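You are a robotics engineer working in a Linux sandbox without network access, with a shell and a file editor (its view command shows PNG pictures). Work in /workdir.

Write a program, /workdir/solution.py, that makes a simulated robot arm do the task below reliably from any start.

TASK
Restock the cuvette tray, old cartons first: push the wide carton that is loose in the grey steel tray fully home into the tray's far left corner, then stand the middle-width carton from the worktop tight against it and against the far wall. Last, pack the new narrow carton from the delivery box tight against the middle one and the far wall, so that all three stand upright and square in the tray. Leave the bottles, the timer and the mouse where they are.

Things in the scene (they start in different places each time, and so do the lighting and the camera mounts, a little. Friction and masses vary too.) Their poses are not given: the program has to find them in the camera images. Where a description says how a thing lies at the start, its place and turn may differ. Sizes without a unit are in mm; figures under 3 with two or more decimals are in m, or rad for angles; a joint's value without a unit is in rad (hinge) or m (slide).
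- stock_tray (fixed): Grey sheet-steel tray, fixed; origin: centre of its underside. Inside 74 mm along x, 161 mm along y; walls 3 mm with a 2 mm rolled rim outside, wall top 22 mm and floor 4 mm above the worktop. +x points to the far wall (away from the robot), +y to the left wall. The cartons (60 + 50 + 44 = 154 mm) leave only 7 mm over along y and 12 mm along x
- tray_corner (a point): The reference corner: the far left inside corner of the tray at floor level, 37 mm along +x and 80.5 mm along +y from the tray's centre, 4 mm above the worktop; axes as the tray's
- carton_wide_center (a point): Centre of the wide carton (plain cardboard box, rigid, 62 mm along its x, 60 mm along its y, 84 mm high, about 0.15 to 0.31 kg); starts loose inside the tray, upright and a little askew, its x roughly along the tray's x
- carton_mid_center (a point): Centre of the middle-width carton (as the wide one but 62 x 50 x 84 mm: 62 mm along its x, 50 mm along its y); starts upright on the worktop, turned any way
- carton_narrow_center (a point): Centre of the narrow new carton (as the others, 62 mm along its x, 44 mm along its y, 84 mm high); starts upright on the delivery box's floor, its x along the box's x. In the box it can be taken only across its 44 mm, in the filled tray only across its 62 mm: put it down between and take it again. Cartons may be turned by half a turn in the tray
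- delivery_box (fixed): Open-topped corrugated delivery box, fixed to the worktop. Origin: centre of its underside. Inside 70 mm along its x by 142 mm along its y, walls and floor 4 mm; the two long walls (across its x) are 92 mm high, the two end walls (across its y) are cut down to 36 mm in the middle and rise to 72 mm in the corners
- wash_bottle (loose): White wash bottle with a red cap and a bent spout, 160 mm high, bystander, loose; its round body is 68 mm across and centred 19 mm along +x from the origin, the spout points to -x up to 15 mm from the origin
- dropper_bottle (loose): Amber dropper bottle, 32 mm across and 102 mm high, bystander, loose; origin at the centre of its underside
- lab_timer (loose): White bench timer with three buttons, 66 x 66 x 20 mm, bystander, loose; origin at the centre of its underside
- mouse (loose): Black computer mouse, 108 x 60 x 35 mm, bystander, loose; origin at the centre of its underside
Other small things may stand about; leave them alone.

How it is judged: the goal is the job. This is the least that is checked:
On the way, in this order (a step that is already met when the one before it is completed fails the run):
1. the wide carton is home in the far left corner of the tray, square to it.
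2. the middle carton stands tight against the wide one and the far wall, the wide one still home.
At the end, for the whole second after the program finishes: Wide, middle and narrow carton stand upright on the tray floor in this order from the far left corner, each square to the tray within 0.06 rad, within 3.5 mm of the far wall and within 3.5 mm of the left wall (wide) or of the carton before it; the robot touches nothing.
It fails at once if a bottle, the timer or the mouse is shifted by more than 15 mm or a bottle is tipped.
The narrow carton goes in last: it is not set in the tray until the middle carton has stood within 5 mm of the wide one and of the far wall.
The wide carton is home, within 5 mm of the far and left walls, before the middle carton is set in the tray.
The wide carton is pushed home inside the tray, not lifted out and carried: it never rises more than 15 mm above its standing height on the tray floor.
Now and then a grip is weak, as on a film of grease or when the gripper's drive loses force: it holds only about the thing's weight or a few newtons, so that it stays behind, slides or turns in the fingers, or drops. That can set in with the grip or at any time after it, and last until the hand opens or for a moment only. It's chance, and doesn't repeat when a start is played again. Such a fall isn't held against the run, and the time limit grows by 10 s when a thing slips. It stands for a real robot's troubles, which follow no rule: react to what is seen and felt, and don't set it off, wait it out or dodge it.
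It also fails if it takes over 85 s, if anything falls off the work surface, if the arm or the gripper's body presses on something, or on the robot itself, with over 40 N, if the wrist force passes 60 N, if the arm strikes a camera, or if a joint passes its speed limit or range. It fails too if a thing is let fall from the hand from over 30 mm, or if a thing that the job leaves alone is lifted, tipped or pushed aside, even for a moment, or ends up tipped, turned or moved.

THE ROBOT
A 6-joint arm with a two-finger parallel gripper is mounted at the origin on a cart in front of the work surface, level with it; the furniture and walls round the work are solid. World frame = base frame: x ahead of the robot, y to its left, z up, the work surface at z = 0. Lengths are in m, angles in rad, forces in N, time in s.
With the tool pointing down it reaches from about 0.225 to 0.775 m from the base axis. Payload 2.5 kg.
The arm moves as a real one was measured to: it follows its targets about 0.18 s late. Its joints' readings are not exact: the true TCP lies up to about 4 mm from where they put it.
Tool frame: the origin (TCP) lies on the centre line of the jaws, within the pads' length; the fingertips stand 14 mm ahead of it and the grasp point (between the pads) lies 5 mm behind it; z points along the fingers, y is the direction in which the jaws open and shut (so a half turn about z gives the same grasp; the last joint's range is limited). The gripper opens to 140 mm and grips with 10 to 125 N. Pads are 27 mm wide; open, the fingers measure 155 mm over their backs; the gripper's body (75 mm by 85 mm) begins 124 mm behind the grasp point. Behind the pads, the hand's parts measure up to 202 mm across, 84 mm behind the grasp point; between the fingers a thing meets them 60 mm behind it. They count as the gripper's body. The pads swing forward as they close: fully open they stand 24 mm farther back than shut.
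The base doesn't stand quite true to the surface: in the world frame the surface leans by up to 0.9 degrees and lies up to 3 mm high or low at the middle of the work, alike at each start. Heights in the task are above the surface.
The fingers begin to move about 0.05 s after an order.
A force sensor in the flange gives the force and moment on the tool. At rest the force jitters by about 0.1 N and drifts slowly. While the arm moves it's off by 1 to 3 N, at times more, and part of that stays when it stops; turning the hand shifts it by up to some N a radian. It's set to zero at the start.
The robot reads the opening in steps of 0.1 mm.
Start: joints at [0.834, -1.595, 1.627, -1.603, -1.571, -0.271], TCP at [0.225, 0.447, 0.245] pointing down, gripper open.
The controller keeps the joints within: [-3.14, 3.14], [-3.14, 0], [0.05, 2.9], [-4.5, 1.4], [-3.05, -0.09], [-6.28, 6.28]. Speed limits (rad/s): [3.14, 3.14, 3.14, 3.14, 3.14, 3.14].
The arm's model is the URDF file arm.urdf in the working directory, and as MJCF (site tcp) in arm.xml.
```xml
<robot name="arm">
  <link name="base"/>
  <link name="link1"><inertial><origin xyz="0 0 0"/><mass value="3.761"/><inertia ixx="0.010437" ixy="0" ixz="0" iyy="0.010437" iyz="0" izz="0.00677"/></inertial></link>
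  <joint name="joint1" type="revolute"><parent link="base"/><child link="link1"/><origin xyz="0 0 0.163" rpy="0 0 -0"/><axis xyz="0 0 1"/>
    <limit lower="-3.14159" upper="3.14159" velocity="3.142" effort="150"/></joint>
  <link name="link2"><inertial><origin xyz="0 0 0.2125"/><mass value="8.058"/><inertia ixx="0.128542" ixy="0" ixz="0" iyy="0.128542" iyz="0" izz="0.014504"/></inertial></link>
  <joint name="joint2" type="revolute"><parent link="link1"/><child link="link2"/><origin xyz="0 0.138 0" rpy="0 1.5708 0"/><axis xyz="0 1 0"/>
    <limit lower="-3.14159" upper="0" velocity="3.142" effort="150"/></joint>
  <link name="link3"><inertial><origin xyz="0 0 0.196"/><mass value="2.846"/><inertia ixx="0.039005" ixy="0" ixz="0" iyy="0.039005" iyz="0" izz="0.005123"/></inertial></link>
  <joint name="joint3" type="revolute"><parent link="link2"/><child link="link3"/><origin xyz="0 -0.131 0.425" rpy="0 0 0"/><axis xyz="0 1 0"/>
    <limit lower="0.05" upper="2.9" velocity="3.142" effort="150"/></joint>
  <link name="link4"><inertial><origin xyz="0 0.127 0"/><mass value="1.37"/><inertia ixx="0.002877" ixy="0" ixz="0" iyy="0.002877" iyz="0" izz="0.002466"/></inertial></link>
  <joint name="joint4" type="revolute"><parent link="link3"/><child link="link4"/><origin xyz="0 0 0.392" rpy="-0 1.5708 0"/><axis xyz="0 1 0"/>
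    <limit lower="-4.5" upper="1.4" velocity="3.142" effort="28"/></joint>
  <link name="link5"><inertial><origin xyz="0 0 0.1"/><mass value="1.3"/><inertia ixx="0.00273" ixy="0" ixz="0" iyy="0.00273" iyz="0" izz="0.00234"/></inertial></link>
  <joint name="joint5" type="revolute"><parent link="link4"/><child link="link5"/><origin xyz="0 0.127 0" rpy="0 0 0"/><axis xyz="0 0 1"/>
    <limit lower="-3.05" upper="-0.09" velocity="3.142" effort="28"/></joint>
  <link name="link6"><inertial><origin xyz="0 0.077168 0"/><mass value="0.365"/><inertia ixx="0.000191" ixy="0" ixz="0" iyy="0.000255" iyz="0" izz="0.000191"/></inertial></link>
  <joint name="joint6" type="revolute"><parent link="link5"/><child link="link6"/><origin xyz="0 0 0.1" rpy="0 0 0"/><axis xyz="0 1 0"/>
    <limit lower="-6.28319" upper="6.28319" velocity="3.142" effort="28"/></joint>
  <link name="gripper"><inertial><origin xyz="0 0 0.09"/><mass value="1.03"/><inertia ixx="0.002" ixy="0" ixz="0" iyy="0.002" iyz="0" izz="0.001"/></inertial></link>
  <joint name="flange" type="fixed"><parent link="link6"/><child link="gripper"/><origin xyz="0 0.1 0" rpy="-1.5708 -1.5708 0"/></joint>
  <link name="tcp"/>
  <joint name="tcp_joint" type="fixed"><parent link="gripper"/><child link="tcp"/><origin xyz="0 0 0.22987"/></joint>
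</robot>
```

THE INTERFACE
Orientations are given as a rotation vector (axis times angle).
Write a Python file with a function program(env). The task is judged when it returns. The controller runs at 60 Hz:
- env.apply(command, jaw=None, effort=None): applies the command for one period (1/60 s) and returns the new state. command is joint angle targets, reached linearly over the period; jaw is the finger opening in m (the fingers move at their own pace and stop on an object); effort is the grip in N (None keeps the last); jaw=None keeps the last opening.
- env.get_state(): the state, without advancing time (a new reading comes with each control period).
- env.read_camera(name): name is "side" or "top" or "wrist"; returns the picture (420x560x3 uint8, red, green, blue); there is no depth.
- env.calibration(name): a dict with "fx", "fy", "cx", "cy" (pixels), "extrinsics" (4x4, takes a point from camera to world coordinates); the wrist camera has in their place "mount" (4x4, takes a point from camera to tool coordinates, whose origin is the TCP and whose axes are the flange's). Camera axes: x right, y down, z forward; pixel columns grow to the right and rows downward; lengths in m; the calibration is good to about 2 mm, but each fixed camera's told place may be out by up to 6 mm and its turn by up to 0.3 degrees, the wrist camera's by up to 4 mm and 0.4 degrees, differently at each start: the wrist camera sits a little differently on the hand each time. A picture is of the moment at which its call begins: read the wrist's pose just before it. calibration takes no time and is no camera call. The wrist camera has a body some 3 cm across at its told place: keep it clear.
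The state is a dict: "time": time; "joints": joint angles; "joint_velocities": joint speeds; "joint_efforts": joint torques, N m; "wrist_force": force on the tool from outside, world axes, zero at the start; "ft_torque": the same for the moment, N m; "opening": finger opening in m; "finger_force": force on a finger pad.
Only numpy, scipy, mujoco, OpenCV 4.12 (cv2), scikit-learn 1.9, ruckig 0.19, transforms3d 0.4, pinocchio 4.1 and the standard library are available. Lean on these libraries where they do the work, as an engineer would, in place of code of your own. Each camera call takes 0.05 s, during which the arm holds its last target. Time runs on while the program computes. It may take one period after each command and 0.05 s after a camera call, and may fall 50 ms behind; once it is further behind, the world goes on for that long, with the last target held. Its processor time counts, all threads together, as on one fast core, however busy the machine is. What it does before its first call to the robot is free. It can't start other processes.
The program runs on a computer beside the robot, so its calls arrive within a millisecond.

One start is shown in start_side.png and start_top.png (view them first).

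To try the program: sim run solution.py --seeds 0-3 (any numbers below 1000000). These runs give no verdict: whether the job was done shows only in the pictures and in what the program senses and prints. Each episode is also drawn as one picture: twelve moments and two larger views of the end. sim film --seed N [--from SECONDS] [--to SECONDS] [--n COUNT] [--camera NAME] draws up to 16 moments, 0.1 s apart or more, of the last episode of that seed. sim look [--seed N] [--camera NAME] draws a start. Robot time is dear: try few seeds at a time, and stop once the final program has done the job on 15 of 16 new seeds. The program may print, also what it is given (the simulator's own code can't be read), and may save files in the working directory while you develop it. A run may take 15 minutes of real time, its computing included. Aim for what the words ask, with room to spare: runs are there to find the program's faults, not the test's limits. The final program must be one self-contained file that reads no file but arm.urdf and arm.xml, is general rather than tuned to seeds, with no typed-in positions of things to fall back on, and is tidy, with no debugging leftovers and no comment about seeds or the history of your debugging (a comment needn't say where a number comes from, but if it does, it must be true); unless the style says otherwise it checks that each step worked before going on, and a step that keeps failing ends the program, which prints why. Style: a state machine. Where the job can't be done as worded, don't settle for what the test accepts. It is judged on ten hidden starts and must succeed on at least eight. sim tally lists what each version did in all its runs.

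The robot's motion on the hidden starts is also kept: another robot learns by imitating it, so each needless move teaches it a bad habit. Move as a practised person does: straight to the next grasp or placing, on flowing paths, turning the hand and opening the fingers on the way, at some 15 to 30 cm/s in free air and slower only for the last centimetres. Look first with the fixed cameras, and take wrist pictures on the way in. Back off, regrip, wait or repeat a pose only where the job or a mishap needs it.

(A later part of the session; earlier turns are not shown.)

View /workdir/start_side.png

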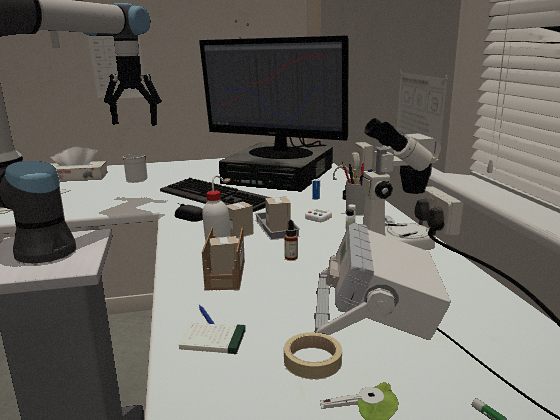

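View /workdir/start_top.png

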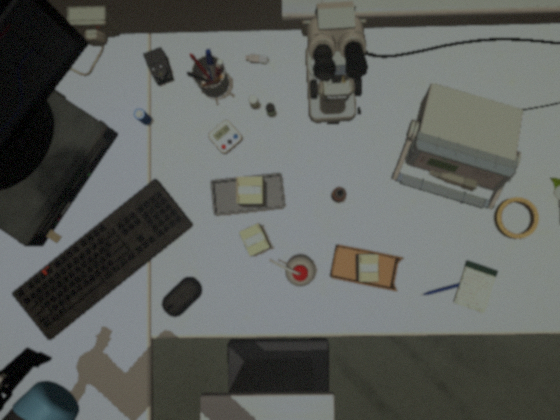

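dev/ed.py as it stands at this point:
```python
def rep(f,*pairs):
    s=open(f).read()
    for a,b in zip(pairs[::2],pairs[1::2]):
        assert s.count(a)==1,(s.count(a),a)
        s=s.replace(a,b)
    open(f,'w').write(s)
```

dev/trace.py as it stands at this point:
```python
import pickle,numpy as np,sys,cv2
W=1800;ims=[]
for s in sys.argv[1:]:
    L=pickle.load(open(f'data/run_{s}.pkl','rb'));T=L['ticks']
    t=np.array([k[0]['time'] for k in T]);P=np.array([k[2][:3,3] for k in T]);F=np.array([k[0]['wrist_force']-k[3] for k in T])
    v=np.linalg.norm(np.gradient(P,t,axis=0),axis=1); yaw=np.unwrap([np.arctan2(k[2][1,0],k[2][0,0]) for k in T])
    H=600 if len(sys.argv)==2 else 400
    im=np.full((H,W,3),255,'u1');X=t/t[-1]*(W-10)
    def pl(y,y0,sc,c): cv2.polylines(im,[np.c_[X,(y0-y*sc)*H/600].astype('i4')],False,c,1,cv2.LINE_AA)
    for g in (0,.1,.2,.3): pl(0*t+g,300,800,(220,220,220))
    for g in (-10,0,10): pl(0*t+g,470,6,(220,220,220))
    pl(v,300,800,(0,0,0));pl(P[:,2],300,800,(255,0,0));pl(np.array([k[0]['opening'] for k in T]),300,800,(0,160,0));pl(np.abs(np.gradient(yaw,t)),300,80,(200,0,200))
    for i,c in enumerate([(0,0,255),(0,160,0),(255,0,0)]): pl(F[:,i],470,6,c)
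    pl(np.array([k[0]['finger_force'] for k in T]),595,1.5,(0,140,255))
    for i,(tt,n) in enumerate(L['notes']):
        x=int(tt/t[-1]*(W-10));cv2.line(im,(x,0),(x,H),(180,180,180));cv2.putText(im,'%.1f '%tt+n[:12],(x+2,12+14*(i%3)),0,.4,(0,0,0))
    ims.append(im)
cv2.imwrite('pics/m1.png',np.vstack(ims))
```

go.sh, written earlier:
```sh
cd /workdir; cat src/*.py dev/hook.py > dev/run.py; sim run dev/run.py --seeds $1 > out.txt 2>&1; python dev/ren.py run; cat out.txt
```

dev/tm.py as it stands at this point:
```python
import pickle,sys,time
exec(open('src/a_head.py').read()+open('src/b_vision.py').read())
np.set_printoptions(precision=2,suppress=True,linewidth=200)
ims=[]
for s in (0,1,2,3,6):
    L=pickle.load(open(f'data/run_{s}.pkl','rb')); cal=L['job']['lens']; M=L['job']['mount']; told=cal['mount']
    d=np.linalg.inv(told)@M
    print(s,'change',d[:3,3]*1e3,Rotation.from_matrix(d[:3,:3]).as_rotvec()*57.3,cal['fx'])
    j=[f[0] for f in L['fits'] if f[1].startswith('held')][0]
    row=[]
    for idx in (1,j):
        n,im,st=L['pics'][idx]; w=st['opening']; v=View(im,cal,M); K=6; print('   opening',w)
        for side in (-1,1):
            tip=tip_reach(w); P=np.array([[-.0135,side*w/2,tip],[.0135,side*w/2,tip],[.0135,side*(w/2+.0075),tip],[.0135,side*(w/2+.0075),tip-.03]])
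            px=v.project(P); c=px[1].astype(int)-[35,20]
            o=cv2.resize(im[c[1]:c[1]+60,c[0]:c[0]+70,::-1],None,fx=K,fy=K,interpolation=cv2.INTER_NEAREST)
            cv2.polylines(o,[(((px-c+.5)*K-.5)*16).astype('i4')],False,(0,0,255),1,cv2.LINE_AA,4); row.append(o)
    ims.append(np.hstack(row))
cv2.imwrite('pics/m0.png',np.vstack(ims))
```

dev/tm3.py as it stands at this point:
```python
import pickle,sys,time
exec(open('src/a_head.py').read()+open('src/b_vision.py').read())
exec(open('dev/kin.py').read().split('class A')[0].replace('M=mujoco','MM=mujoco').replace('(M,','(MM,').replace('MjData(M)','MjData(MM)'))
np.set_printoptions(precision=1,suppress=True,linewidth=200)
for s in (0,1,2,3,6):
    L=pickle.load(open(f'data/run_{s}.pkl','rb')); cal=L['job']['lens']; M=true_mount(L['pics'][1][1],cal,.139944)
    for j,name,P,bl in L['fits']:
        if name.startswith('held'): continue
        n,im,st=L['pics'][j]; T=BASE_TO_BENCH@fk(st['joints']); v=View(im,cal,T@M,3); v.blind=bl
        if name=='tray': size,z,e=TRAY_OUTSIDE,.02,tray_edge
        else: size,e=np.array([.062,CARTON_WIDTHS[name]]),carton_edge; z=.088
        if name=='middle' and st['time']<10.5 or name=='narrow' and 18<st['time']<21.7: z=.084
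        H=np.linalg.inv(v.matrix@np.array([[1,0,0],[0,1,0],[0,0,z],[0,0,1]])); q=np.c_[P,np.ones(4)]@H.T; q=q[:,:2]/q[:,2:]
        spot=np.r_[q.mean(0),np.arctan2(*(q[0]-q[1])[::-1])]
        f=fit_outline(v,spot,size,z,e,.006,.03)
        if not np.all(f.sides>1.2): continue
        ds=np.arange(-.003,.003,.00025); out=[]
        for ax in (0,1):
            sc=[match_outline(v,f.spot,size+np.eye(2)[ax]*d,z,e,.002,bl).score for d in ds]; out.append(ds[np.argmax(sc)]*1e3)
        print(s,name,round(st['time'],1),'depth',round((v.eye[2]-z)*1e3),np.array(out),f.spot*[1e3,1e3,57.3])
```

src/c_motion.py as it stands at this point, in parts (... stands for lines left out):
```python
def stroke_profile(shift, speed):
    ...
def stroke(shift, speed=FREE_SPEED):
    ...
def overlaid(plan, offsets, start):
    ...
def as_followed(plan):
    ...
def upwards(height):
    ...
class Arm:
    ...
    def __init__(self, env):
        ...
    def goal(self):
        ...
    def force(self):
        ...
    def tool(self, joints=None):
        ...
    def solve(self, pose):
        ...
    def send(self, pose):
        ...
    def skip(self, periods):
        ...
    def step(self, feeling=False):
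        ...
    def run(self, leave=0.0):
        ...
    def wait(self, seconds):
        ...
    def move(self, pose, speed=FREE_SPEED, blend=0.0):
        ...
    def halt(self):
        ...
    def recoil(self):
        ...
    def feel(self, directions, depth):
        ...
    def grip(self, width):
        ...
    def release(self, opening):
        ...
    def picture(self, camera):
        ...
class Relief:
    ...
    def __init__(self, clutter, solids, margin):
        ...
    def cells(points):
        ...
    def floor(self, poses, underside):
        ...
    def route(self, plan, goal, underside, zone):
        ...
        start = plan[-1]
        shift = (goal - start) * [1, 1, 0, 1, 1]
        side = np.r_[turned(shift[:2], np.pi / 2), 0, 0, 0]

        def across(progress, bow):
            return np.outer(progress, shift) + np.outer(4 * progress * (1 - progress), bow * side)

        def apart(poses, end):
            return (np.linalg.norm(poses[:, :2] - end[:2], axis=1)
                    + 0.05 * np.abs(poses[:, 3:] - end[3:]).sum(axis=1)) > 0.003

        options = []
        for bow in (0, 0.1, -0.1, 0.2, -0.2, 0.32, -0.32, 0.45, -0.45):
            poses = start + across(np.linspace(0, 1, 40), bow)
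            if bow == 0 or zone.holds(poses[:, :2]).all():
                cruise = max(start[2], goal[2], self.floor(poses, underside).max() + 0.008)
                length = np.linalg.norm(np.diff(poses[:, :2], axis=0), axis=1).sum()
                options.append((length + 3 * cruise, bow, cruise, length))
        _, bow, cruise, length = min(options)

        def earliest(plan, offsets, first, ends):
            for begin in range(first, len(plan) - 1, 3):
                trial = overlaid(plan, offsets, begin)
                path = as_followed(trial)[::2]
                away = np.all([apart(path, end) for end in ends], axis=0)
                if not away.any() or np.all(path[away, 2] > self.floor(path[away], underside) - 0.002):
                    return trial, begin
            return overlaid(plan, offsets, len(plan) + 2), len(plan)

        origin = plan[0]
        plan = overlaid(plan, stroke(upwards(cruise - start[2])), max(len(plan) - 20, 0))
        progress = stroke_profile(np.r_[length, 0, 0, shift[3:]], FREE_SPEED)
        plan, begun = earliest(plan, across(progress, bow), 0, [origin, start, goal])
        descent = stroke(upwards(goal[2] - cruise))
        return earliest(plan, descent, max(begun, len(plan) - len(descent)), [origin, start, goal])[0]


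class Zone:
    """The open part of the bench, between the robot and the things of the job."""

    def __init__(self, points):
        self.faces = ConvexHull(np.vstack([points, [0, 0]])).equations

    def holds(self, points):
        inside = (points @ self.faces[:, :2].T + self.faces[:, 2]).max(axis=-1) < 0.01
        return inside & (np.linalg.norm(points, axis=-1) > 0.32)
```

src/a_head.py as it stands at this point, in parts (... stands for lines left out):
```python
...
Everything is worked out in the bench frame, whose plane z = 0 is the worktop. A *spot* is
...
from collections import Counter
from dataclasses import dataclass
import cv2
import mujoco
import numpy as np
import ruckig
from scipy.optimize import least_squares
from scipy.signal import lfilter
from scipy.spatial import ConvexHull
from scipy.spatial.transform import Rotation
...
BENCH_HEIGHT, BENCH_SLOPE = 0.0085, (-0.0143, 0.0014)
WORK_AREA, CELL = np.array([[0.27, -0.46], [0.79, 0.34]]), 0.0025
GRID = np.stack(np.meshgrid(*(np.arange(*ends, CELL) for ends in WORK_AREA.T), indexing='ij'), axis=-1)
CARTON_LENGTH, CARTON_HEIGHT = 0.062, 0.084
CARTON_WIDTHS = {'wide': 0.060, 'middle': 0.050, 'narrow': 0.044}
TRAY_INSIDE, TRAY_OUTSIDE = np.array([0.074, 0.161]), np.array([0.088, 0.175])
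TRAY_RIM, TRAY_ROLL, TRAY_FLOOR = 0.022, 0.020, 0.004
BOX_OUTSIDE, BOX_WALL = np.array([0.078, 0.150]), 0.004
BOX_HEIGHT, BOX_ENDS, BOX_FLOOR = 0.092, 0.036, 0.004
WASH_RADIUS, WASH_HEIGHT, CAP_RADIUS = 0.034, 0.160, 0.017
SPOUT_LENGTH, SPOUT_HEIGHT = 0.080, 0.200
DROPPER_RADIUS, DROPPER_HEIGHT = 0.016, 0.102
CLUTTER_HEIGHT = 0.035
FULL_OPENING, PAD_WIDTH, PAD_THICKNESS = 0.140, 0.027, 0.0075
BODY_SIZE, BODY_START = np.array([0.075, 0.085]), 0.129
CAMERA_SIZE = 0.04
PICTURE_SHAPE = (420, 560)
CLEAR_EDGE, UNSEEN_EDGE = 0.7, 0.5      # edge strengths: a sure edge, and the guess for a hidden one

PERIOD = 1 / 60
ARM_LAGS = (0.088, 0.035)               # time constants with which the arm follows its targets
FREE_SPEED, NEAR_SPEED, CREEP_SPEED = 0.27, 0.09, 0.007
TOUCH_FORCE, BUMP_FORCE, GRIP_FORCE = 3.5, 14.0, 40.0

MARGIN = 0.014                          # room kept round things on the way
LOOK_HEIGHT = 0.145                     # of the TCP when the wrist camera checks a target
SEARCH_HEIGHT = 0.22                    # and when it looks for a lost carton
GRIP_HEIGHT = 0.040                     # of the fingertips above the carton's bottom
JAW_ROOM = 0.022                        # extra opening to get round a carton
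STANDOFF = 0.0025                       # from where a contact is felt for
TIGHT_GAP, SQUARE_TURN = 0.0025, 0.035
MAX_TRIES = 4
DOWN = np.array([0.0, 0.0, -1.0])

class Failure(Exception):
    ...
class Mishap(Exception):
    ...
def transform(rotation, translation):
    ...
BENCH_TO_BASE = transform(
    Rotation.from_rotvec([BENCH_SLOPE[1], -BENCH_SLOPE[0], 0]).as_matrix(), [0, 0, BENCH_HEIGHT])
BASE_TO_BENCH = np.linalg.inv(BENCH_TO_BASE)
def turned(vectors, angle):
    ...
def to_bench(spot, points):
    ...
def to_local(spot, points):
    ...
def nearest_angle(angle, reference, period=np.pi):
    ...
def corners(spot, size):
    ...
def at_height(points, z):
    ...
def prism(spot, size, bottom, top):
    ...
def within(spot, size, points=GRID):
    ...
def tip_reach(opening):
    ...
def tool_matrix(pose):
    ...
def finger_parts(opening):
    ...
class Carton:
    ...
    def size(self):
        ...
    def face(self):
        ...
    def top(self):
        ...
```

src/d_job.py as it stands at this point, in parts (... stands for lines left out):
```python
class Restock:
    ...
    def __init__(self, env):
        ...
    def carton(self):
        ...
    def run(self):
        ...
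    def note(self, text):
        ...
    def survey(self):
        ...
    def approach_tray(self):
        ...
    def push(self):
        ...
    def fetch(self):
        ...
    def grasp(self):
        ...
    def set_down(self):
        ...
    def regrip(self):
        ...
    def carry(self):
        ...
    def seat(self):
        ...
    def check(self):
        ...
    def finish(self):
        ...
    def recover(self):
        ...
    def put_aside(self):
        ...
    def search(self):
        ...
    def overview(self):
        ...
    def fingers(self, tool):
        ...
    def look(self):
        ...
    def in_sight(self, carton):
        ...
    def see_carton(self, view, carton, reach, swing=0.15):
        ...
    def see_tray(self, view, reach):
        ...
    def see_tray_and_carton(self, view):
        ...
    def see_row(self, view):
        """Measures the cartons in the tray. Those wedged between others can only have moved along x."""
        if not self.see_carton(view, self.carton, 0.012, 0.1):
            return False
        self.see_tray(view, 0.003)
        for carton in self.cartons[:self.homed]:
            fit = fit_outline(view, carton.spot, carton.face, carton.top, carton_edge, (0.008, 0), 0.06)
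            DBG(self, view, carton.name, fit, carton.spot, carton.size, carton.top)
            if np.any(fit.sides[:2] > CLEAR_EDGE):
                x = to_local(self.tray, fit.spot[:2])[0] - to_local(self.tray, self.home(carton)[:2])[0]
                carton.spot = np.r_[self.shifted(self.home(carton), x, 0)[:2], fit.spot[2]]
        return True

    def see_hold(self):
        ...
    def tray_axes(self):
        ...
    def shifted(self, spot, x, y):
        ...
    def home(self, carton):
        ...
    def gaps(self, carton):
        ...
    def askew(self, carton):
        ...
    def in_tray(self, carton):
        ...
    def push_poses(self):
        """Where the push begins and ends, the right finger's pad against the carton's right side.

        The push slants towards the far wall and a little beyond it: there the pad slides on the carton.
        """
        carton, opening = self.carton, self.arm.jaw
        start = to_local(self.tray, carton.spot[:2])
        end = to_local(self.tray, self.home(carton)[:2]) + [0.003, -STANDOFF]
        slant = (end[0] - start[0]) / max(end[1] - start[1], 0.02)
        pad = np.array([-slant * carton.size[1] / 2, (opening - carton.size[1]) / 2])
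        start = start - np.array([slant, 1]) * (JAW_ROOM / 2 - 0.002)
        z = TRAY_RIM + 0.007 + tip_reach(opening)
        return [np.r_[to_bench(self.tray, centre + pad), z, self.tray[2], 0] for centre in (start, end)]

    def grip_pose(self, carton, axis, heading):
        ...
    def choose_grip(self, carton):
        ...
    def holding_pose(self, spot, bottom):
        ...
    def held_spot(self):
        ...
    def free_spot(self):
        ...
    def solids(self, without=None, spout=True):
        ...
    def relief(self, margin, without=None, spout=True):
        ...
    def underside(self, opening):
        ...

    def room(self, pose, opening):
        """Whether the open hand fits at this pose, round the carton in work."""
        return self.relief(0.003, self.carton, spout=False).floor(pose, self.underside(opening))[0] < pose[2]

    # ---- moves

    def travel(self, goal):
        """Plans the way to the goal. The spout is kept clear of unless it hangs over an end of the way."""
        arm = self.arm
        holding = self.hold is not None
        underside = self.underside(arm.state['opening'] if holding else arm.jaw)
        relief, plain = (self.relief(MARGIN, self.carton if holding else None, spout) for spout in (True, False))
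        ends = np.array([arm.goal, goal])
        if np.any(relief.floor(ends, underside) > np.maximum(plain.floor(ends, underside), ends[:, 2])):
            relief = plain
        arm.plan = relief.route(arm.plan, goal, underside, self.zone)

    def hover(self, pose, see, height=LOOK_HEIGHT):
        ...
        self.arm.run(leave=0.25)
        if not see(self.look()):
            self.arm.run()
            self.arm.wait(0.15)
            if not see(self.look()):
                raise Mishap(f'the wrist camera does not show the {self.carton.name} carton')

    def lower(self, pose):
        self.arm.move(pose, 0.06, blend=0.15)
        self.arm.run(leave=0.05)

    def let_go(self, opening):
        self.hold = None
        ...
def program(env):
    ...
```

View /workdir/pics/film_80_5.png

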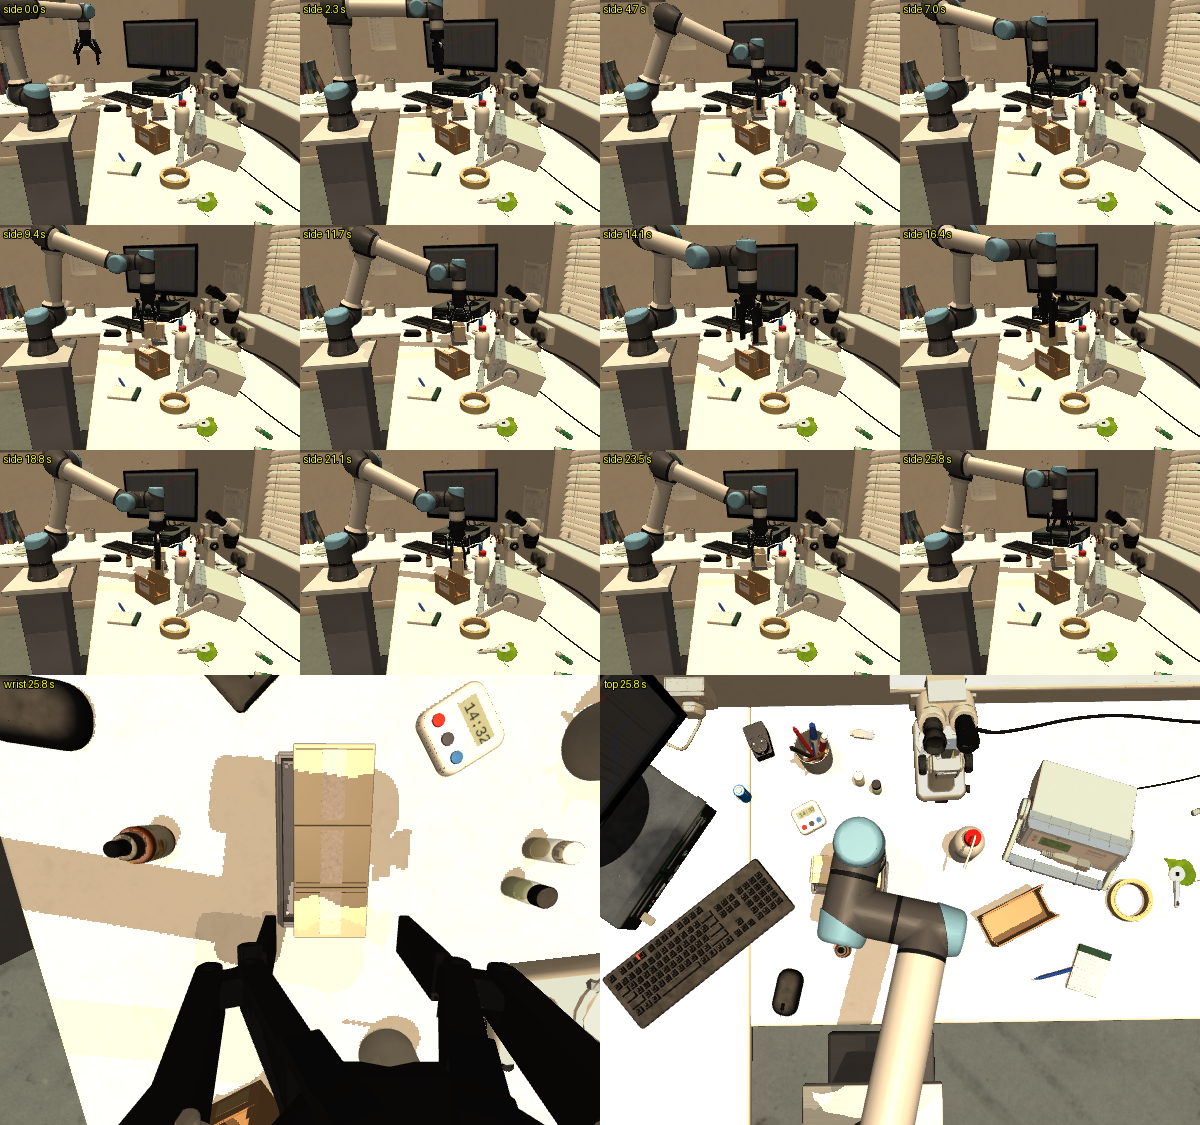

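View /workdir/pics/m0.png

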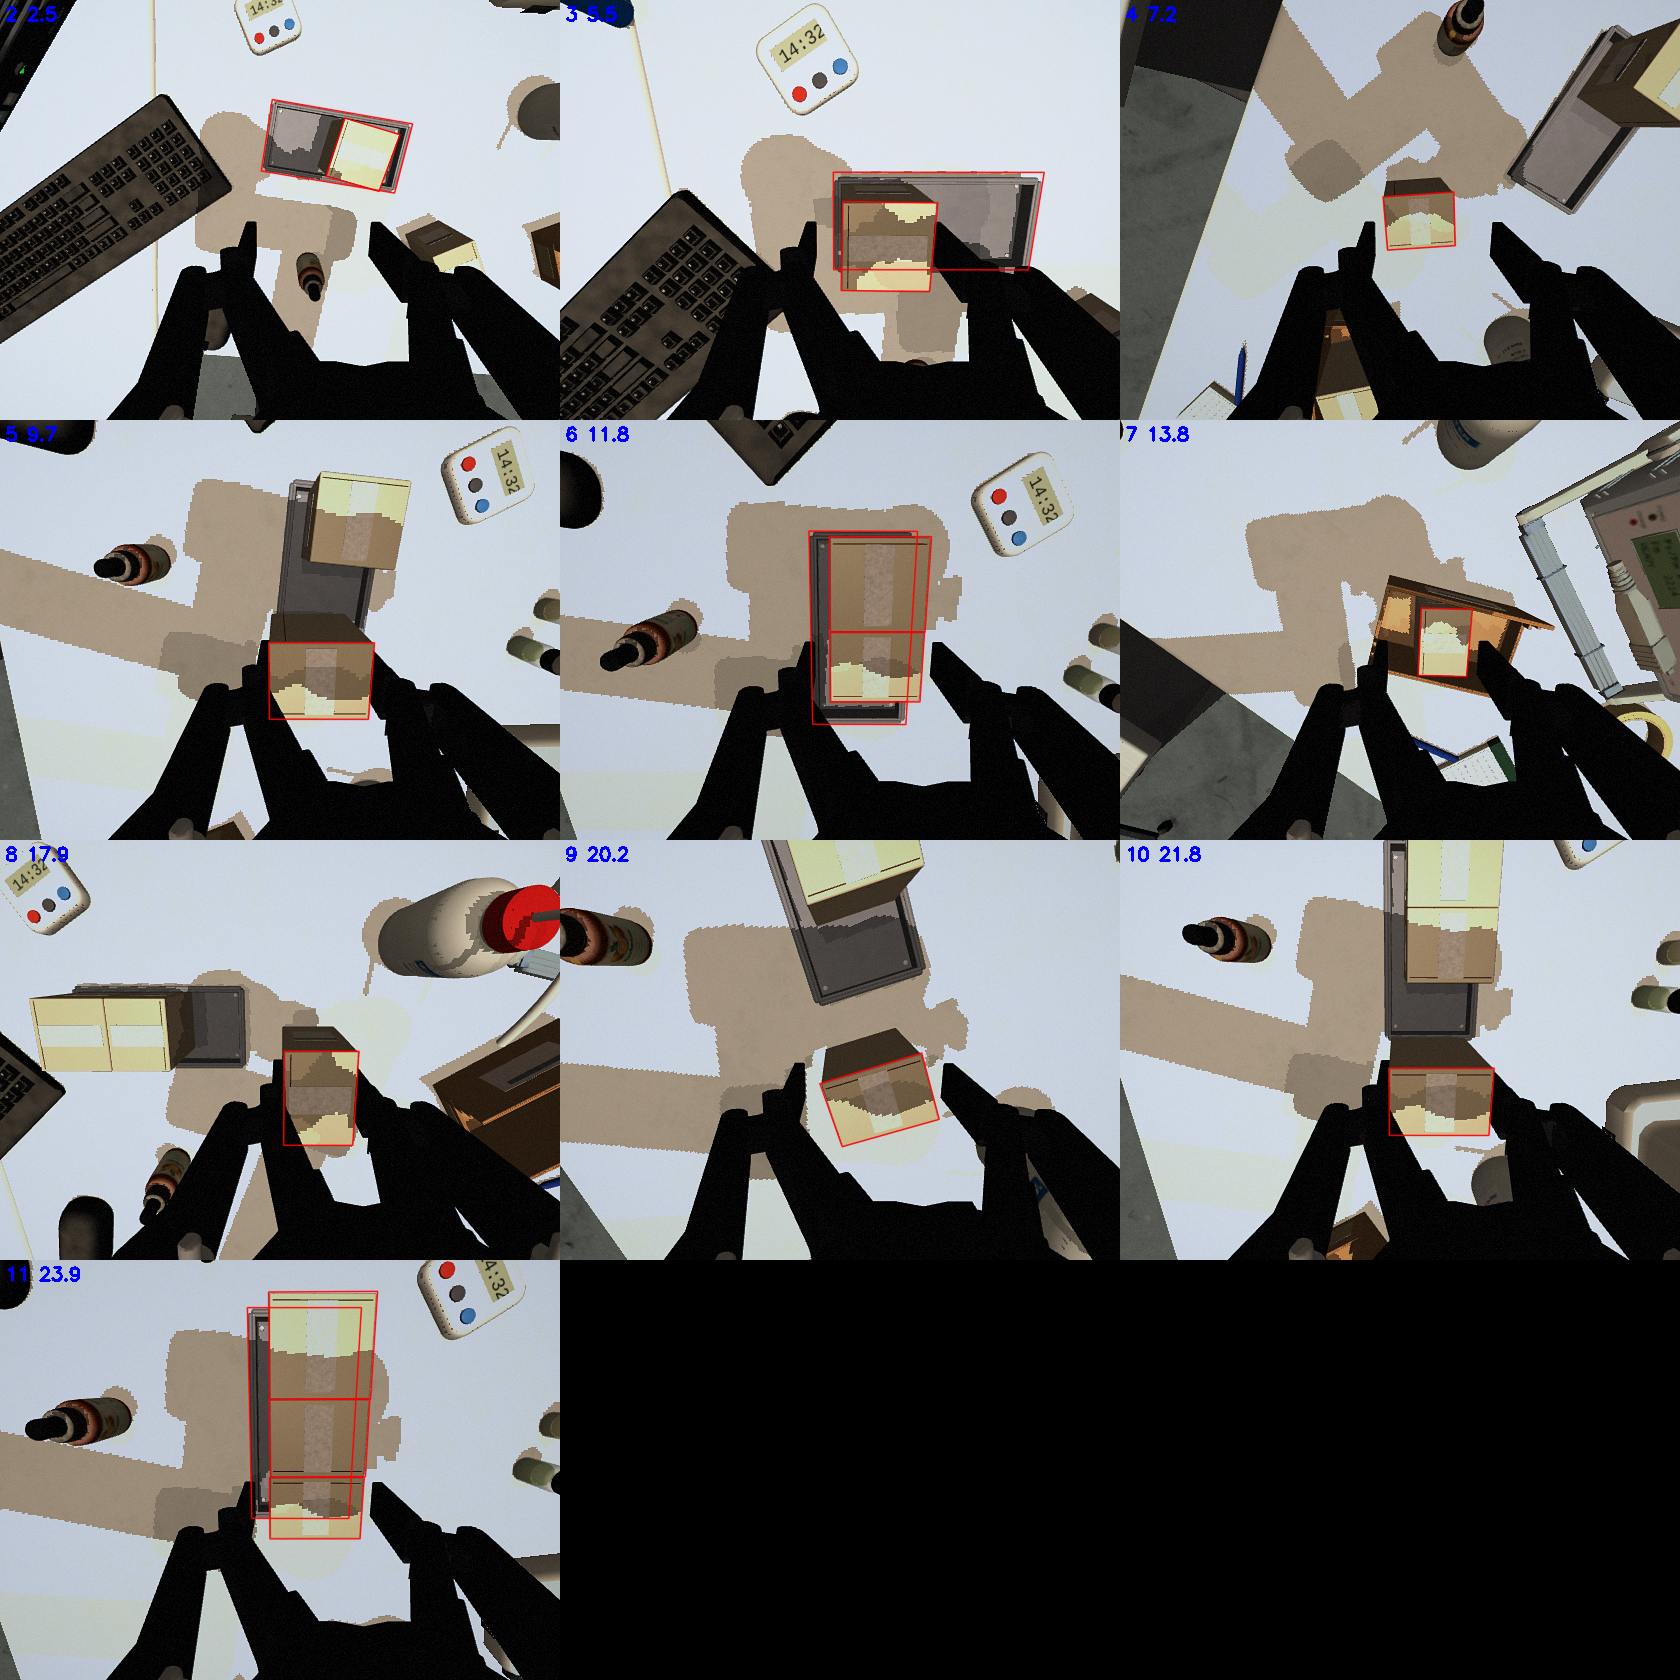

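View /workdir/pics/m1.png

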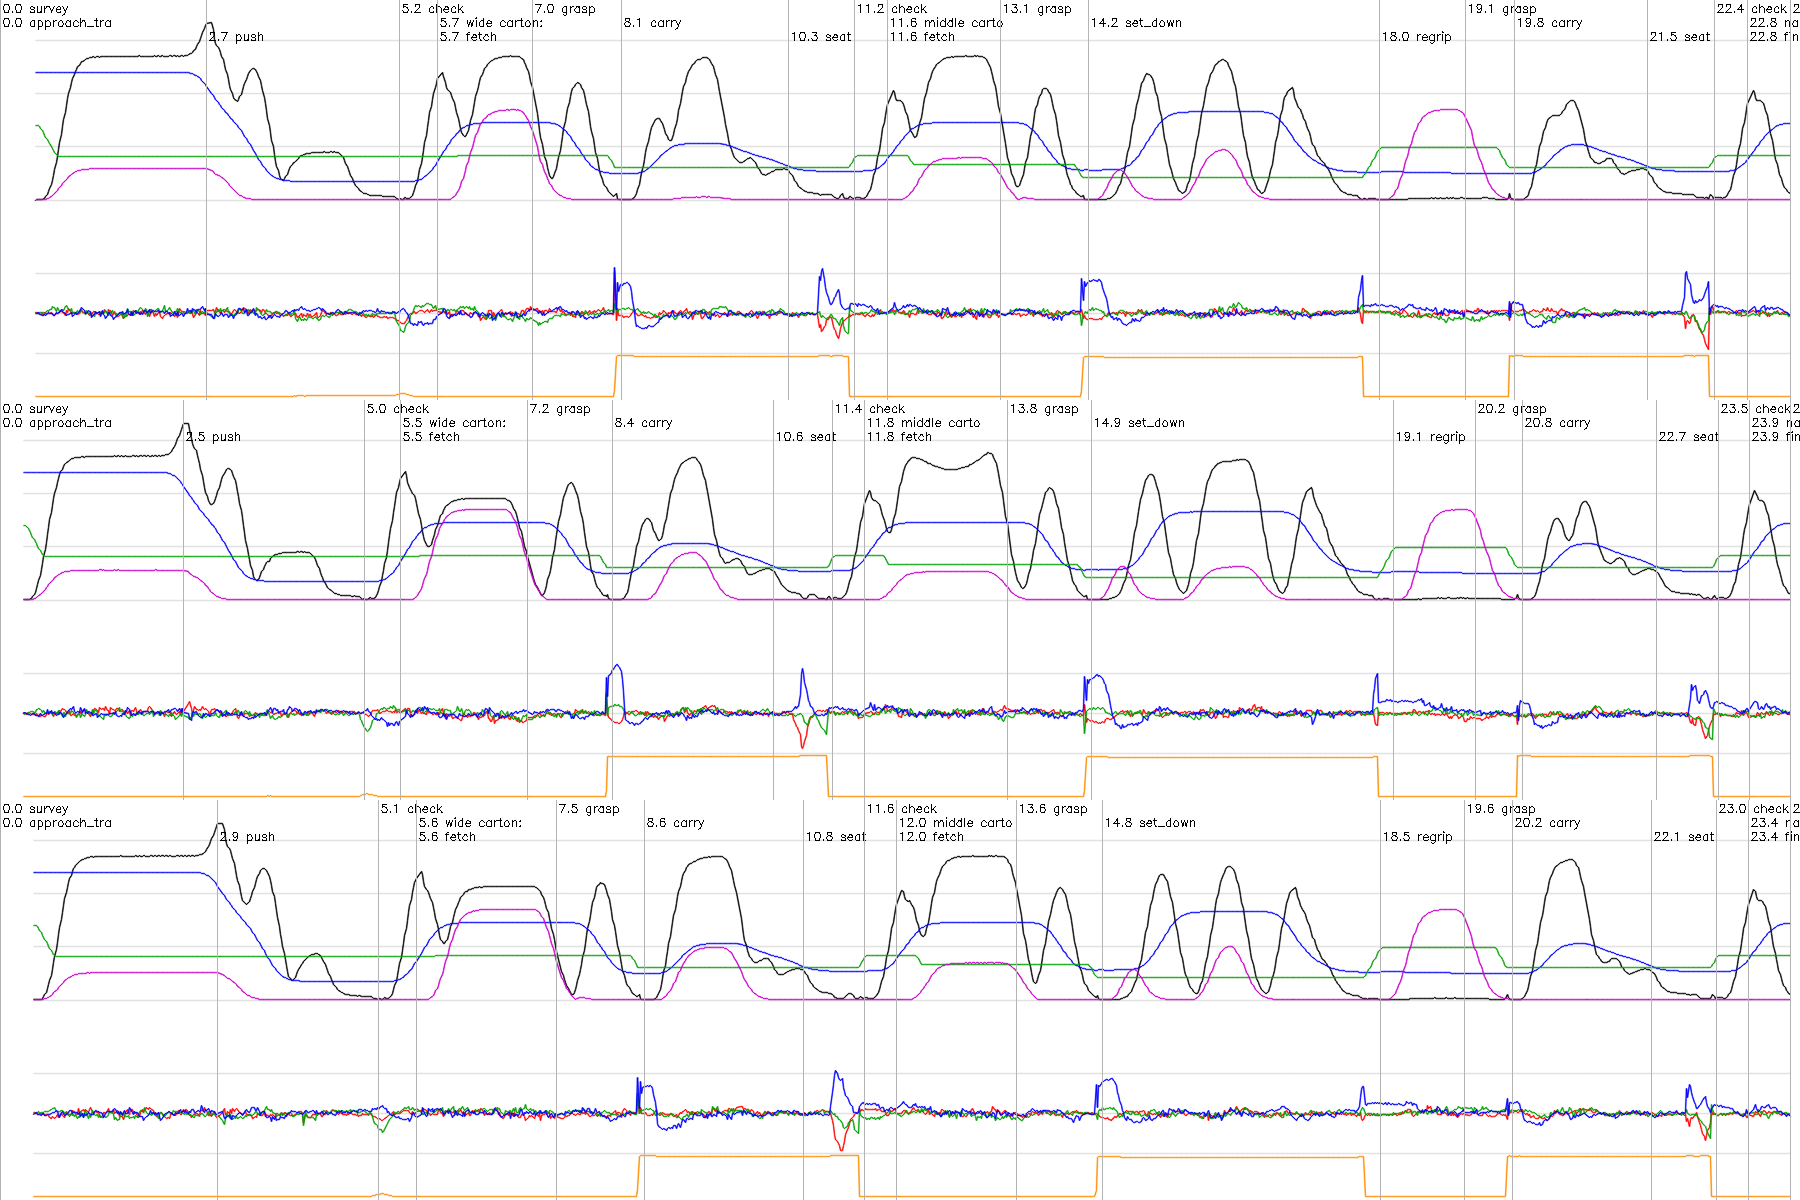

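```bash
cd /workdir; cat > dev/ba.py <<'E'
import pickle,sys,time,glob
exec(open('src/a_head.py').read()+open('src/b_vision.py').read())
exec(open('dev/kin.py').read().split('class A')[0].replace('M=mujoco','MM=mujoco').replace('(M,','(MM,').replace('MjData(M)','MjData(MM)'))
np.set_printoptions(precision=2,suppress=True,linewidth=200)
groups=[]
for f in sorted(glob.glob('data/run_*.pkl')):
    L=pickle.load(open(f,'rb')); cal=L['job']['lens']; M=true_mount(L['pics'][1][1],cal,.139944); tray=L['job']['tray']
    job=[(n,t) for t,n in L['notes']]; t_home=[t for n,t in job if n=='check']
    G={'wide':[],'tray':[],'narrow':[]}; t_n=[t for n,t in job if n=='set_down']+[99]
    box=L['job']['box']
    for n,im,st in L['pics'][2:]:
        if n!='wrist': continue
        T=BASE_TO_BENCH@fk(st['joints']); T2=BASE_TO_BENCH@fk(st['joints']+st['joint_velocities']*1e-3)
        v=View(im,cal,T@M,[p@T[:3,:3].T+T[:3,3] for p in finger_parts(st['opening'])],3)
        def add(k,f,z):
            if np.all(f.sides>1.3): G[k].append((v.project(np.r_[f.spot[:2],z]),z,T,(T2[:3,3]-T[:3,3])*1e3,M,cal))
        w=np.r_[to_bench(tray,[.006,.0505]),tray[2]]
        if t_home[0]<st['time']<t_home[1]-1: add('wide',fit_outline(v,w,np.array([.0613,.0593]),.088,carton_edge,.005,.04),.088)
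        if st['time']<t_home[1]-2.5: add('tray',fit_outline(v,tray,TRAY_OUTSIDE,.02,tray_edge,.004,.01),.02)
        if st['time']<t_n[0]: add('narrow',fit_outline(v,box+[0,0,.19],np.array([.0613,.0433]),.088,carton_edge,(.008,.025),.08),.088)
    groups+=[g for g in G.values() if len(g)>1]
print(len(groups),sum(map(len,groups)))
def res(p):
    out=[]
    for g in groups:
        P=[]
        for px,z,T,vel,M,cal in g:
            T=T.copy(); T[:3,:3]=Rotation.from_rotvec([p[0]/1e3,p[1]/1e3,0]).as_matrix()@T[:3,:3]; T[:3,3]+=vel*p[2]/1e3; T[2,3]+=p[3]/1e3
            D=transform(Rotation.from_rotvec(p[4:7]/1e3).as_matrix(),[p[7]/1e3,p[8]/1e3,0]); C=T@D@M
            r=C[:3,:3]@[(px[0]-cal['cx'])/cal['fx'],(px[1]-cal['cy'])/cal['fy'],1]; P.append((C[:3,3]+r*(z-C[2,3])/r[2])[:2])
        out+=list(((np.array(P)-np.mean(P,0))*1e3).ravel())
    return np.r_[out,p*.1]
print('before',res(np.zeros(9)).std())
r=least_squares(res,np.zeros(9),loss='soft_l1'); print(r.x,r.fun.std(),np.sqrt(np.diag(np.linalg.inv(r.jac.T@r.jac)))*r.fun.std())
E
python dev/ba.py
```

```text
10 22
before 0.37041800039807643
[ 4.7  -0.64 -1.32  1.09 -4.17  2.39 -4.71  0.01 -0.31] 0.230595470647493 [1.62 1.69 0.44 0.41 1.45 1.77 1.   0.12 0.21]
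```

```bash
cd /workdir; python - <<'E'
import sys; sys.path.insert(0,'dev'); from ed import rep
s=open('src/c_motion.py').read()
a=s.index('        def apart(poses'); b=s.index('class Zone')
s=s[:a]+'''        def apart(poses, end):
            return (np.linalg.norm(poses[:, :2] - end[:2], axis=1)
                    + 0.05 * np.abs(poses[:, 3:] - end[3:]).sum(axis=1)) > 0.004

        def earliest(plan, offsets, first):
            """Adds a stroke as early as keeps the hand clear wherever it is not right over an end."""
            for begin in range(first, len(plan) - 1, 3):
                trial = overlaid(plan, offsets, begin)
                path = as_followed(trial)[begin + 10::2]
                path = path[apart(path, start) & apart(path, goal)]
                if np.all(path[:, 2] > self.floor(path, underside) - 0.002):
                    return trial, begin
            return overlaid(plan, offsets, len(plan)), len(plan)

        options = []
        for bow in (0, 0.1, -0.1, 0.2, -0.2, 0.32, -0.32, 0.45, -0.45):
            poses = start + across(np.linspace(0, 1, 40), bow)
            if bow == 0 or zone.holds(poses[:, :2]).all():
                between = poses[apart(poses, start) & apart(poses, goal)]
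                cruise = max(start[2], goal[2], self.floor(between, underside).max(initial=0) + 0.008)
                length = np.linalg.norm(np.diff(poses[:, :2], axis=0), axis=1).sum()
                options.append((length + 3 * cruise, bow, cruise, length))
        _, bow, cruise, length = min(options)

        if cruise > start[2]:
            plan = overlaid(plan, stroke(upwards(cruise - start[2])), max(len(plan) - 20, 0))
        progress = stroke_profile(np.r_[length, 0, 0, shift[3:]], FREE_SPEED)
        plan, begun = earliest(plan, across(progress, bow), 0)
        if cruise > goal[2]:
            descent = stroke(upwards(goal[2] - cruise), 0.8 * FREE_SPEED)
            plan, _ = earliest(plan, descent, max(begun, len(plan) - len(descent)))
        return plan


'''+s[b:]
open('src/c_motion.py','w').write(s)
rep('src/a_head.py',"LOOK_HEIGHT = 0.145                     # of the TCP when the wrist camera checks a target\nSEARCH_HEIGHT = 0.22                    # and when it looks for a lost carton\n",
"HOVER_HEIGHT = 0.112                    # of the TCP: just above a carton,\nTRAVEL_HEIGHT = 0.15                    # on the way with an empty hand,\nSEARCH_HEIGHT = 0.22                    # and looking for a lost carton\n")
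s=open('src/d_job.py').read()
a=s.index('    def travel(self'); b=s.index('    def lower(self')
s=s[:a]+'''    def travel(self, goal, opening=0.0):
        """Plans the way to the goal, and returns the lowest height that keeps the margin there.

        The spout is kept clear of unless it hangs over an end of the way.
        """
        arm = self.arm
        holding = self.hold is not None
        underside = self.underside(max(arm.state['opening'], opening), holding)
        relief, plain = (self.relief(MARGIN, self.carton if holding else None, spout) for spout in (True, False))
        ends = np.array([arm.goal, goal])
        if np.any(relief.floor(ends, underside) > np.maximum(plain.floor(ends, underside), ends[:, 2])):
            relief = plain
        arm.plan = relief.route(arm.plan, goal, underside, self.zone)
        return relief.floor(goal, underside)[0]

    def hover(self, pose, opening, see):
        """Sinks in above the pose, setting the fingers on the way, and lets see measure what is there."""
        arm = self.arm
        lowest = self.travel(np.r_[pose[:2], TRAVEL_HEIGHT, pose[3:]], opening)
        arm.move(np.r_[pose[:2], np.clip(lowest, HOVER_HEIGHT, TRAVEL_HEIGHT), pose[3:]], 0.1, blend=0.3)
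        while arm.tool()[2, 3] < HOVER_HEIGHT - 0.005:
            arm.step()
        arm.jaw = opening
        arm.run(leave=0.55)
        for _ in range(45):
            if self.in_sight(self.carton):
                break
            arm.step()
        if not see(self.look()):
            arm.run()
            arm.wait(0.15)
            if not see(self.look()):
                raise Mishap(f'the wrist camera does not show the {self.carton.name} carton')

'''+s[b:]
s=s.replace("LOOK_HEIGHT","TRAVEL_HEIGHT").replace("+ [0.003, -STANDOFF]","+ [0.005, -STANDOFF]").replace("self.see_tray(view, 0.003)","self.see_tray(view, 0.002)")
open('src/d_job.py','w').write(s)
E
bash dev/go.sh 8-15 | grep -vE 'fit |s  (survey|appr|push|check|fetch|grasp|carry|seat|set_down|regrip|finish)|KEY|printed|drawn'; python dev/trace.py 8 9 10 11
```

View /workdir/pics/m1.png

```text
seed 8: ran (24.52 s, 0.52 s of it while the program computed)
  peaks (forces smoothed over 0.04 s; joint_speed as a share of its limit): {'wrist_N': 14.9, 'joint_speed': 0.54}
      6.5 s  wide carton: -1.0 mm from the far wall, -0.2 mm from its place in the row, 0.012 rad askew
     12.0 s  middle carton: 1.0 mm from the far wall, 0.1 mm from its place in the row, 0.008 rad askew
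     22.6 s  narrow carton: 1.2 mm from the far wall, -0.2 mm from its place in the row, 0.010 rad askew
     23.1 s  all three cartons are home
seed 9: ran (25.63 s, 0.47 s of it while the program computed)
  peaks (forces smoothed over 0.04 s; joint_speed as a share of its limit): {'wrist_N': 14.83, 'joint_speed': 0.54}
      6.2 s  wide carton: -1.1 mm from the far wall, -0.4 mm from its place in the row, 0.005 rad askew
     12.8 s  middle carton: 0.3 mm from the far wall, 0.6 mm from its place in the row, 0.009 rad askew
     23.7 s  narrow carton: 0.1 mm from the far wall, 0.5 mm from its place in the row, 0.001 rad askew
     24.3 s  all three cartons are home
seed 10: ran (29.24 s, 0.81 s of it while the program computed)
  peaks (forces smoothed over 0.04 s; joint_speed as a share of its limit): {'wrist_N': 41.35, 'joint_speed': 0.62}
      6.8 s  wide carton: 2.5 mm from the far wall, 0.1 mm from its place in the row, 0.005 rad askew
      9.8 s  the carton slipped out of the fingers
      9.8 s  recover
     10.3 s  the hand met something
     10.3 s  recover
     10.9 s  search
     16.7 s  middle carton: 0.4 mm from the far wall, -0.0 mm from its place in the row, 0.001 rad askew
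     27.3 s  narrow carton: 0.0 mm from the far wall, -0.6 mm from its place in the row, 0.001 rad askew
     27.9 s  all three cartons are home
seed 11: ran (25.79 s, 0.49 s of it while the program computed)
  peaks (forces smoothed over 0.04 s; joint_speed as a share of its limit): {'wrist_N': 9.4, 'joint_speed': 0.59}
      5.1 s  the left wall was not felt
      5.7 s  wide carton: 0.0 mm from the far wall, -4.4 mm from its place in the row, 0.002 rad askew
     13.2 s  middle carton: 0.2 mm from the far wall, -0.2 mm from its place in the row, 0.007 rad askew
     23.9 s  narrow carton: -0.3 mm from the far wall, 0.2 mm from its place in the row, 0.011 rad askew
     24.4 s  all three cartons are home
seed 12: ran (24.92 s, 0.32 s of it while the program computed)
  peaks (forces smoothed over 0.04 s; joint_speed as a share of its limit): {'wrist_N': 15.86, 'joint_speed': 0.54}
      5.6 s  wide carton: 0.5 mm from the far wall, -0.1 mm from its place in the row, 0.002 rad askew
     12.3 s  middle carton: -0.3 mm from the far wall, -0.8 mm from its place in the row, 0.013 rad askew
     23.1 s  narrow carton: -0.7 mm from the far wall, -0.5 mm from its place in the row, 0.014 rad askew
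     23.6 s  all three cartons are home
seed 13: ran (26.12 s, 0.38 s of it while the program computed)
  peaks (forces smoothed over 0.04 s; joint_speed as a share of its limit): {'wrist_N': 12.82, 'joint_speed': 0.59}
      5.6 s  wide carton: -1.3 mm from the far wall, -0.7 mm from its place in the row, 0.002 rad askew
     12.0 s  middle carton: 0.7 mm from the far wall, 0.1 mm from its place in the row, 0.004 rad askew
     24.2 s  narrow carton: 1.0 mm from the far wall, -0.5 mm from its place in the row, 0.001 rad askew
     24.8 s  all three cartons are home
seed 14: ran (24.46 s, 0.34 s of it while the program computed)
  peaks (forces smoothed over 0.04 s; joint_speed as a share of its limit): {'wrist_N': 15.1, 'joint_speed': 0.54}
      5.5 s  wide carton: -1.2 mm from the far wall, -0.2 mm from its place in the row, 0.007 rad askew
     11.9 s  middle carton: 0.4 mm from the far wall, -0.4 mm from its place in the row, 0.008 rad askew
     22.6 s  narrow carton: 0.1 mm from the far wall, -0.5 mm from its place in the row, 0.000 rad askew
     23.2 s  all three cartons are home
seed 15: ran (25.41 s, 0.39 s of it while the program computed)
  peaks (forces smoothed over 0.04 s; joint_speed as a share of its limit): {'wrist_N': 13.11, 'joint_speed': 0.54}
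      6.0 s  wide carton: -0.4 mm from the far wall, -0.0 mm from its place in the row, 0.002 rad askew
     12.5 s  middle carton: -0.0 mm from the far wall, 0.2 mm from its place in the row, 0.002 rad askew
     23.5 s  narrow carton: 0.2 mm from the far wall, -0.1 mm from its place in the row, 0.007 rad askew
     24.1 s  all three cartons are home
8 run
```

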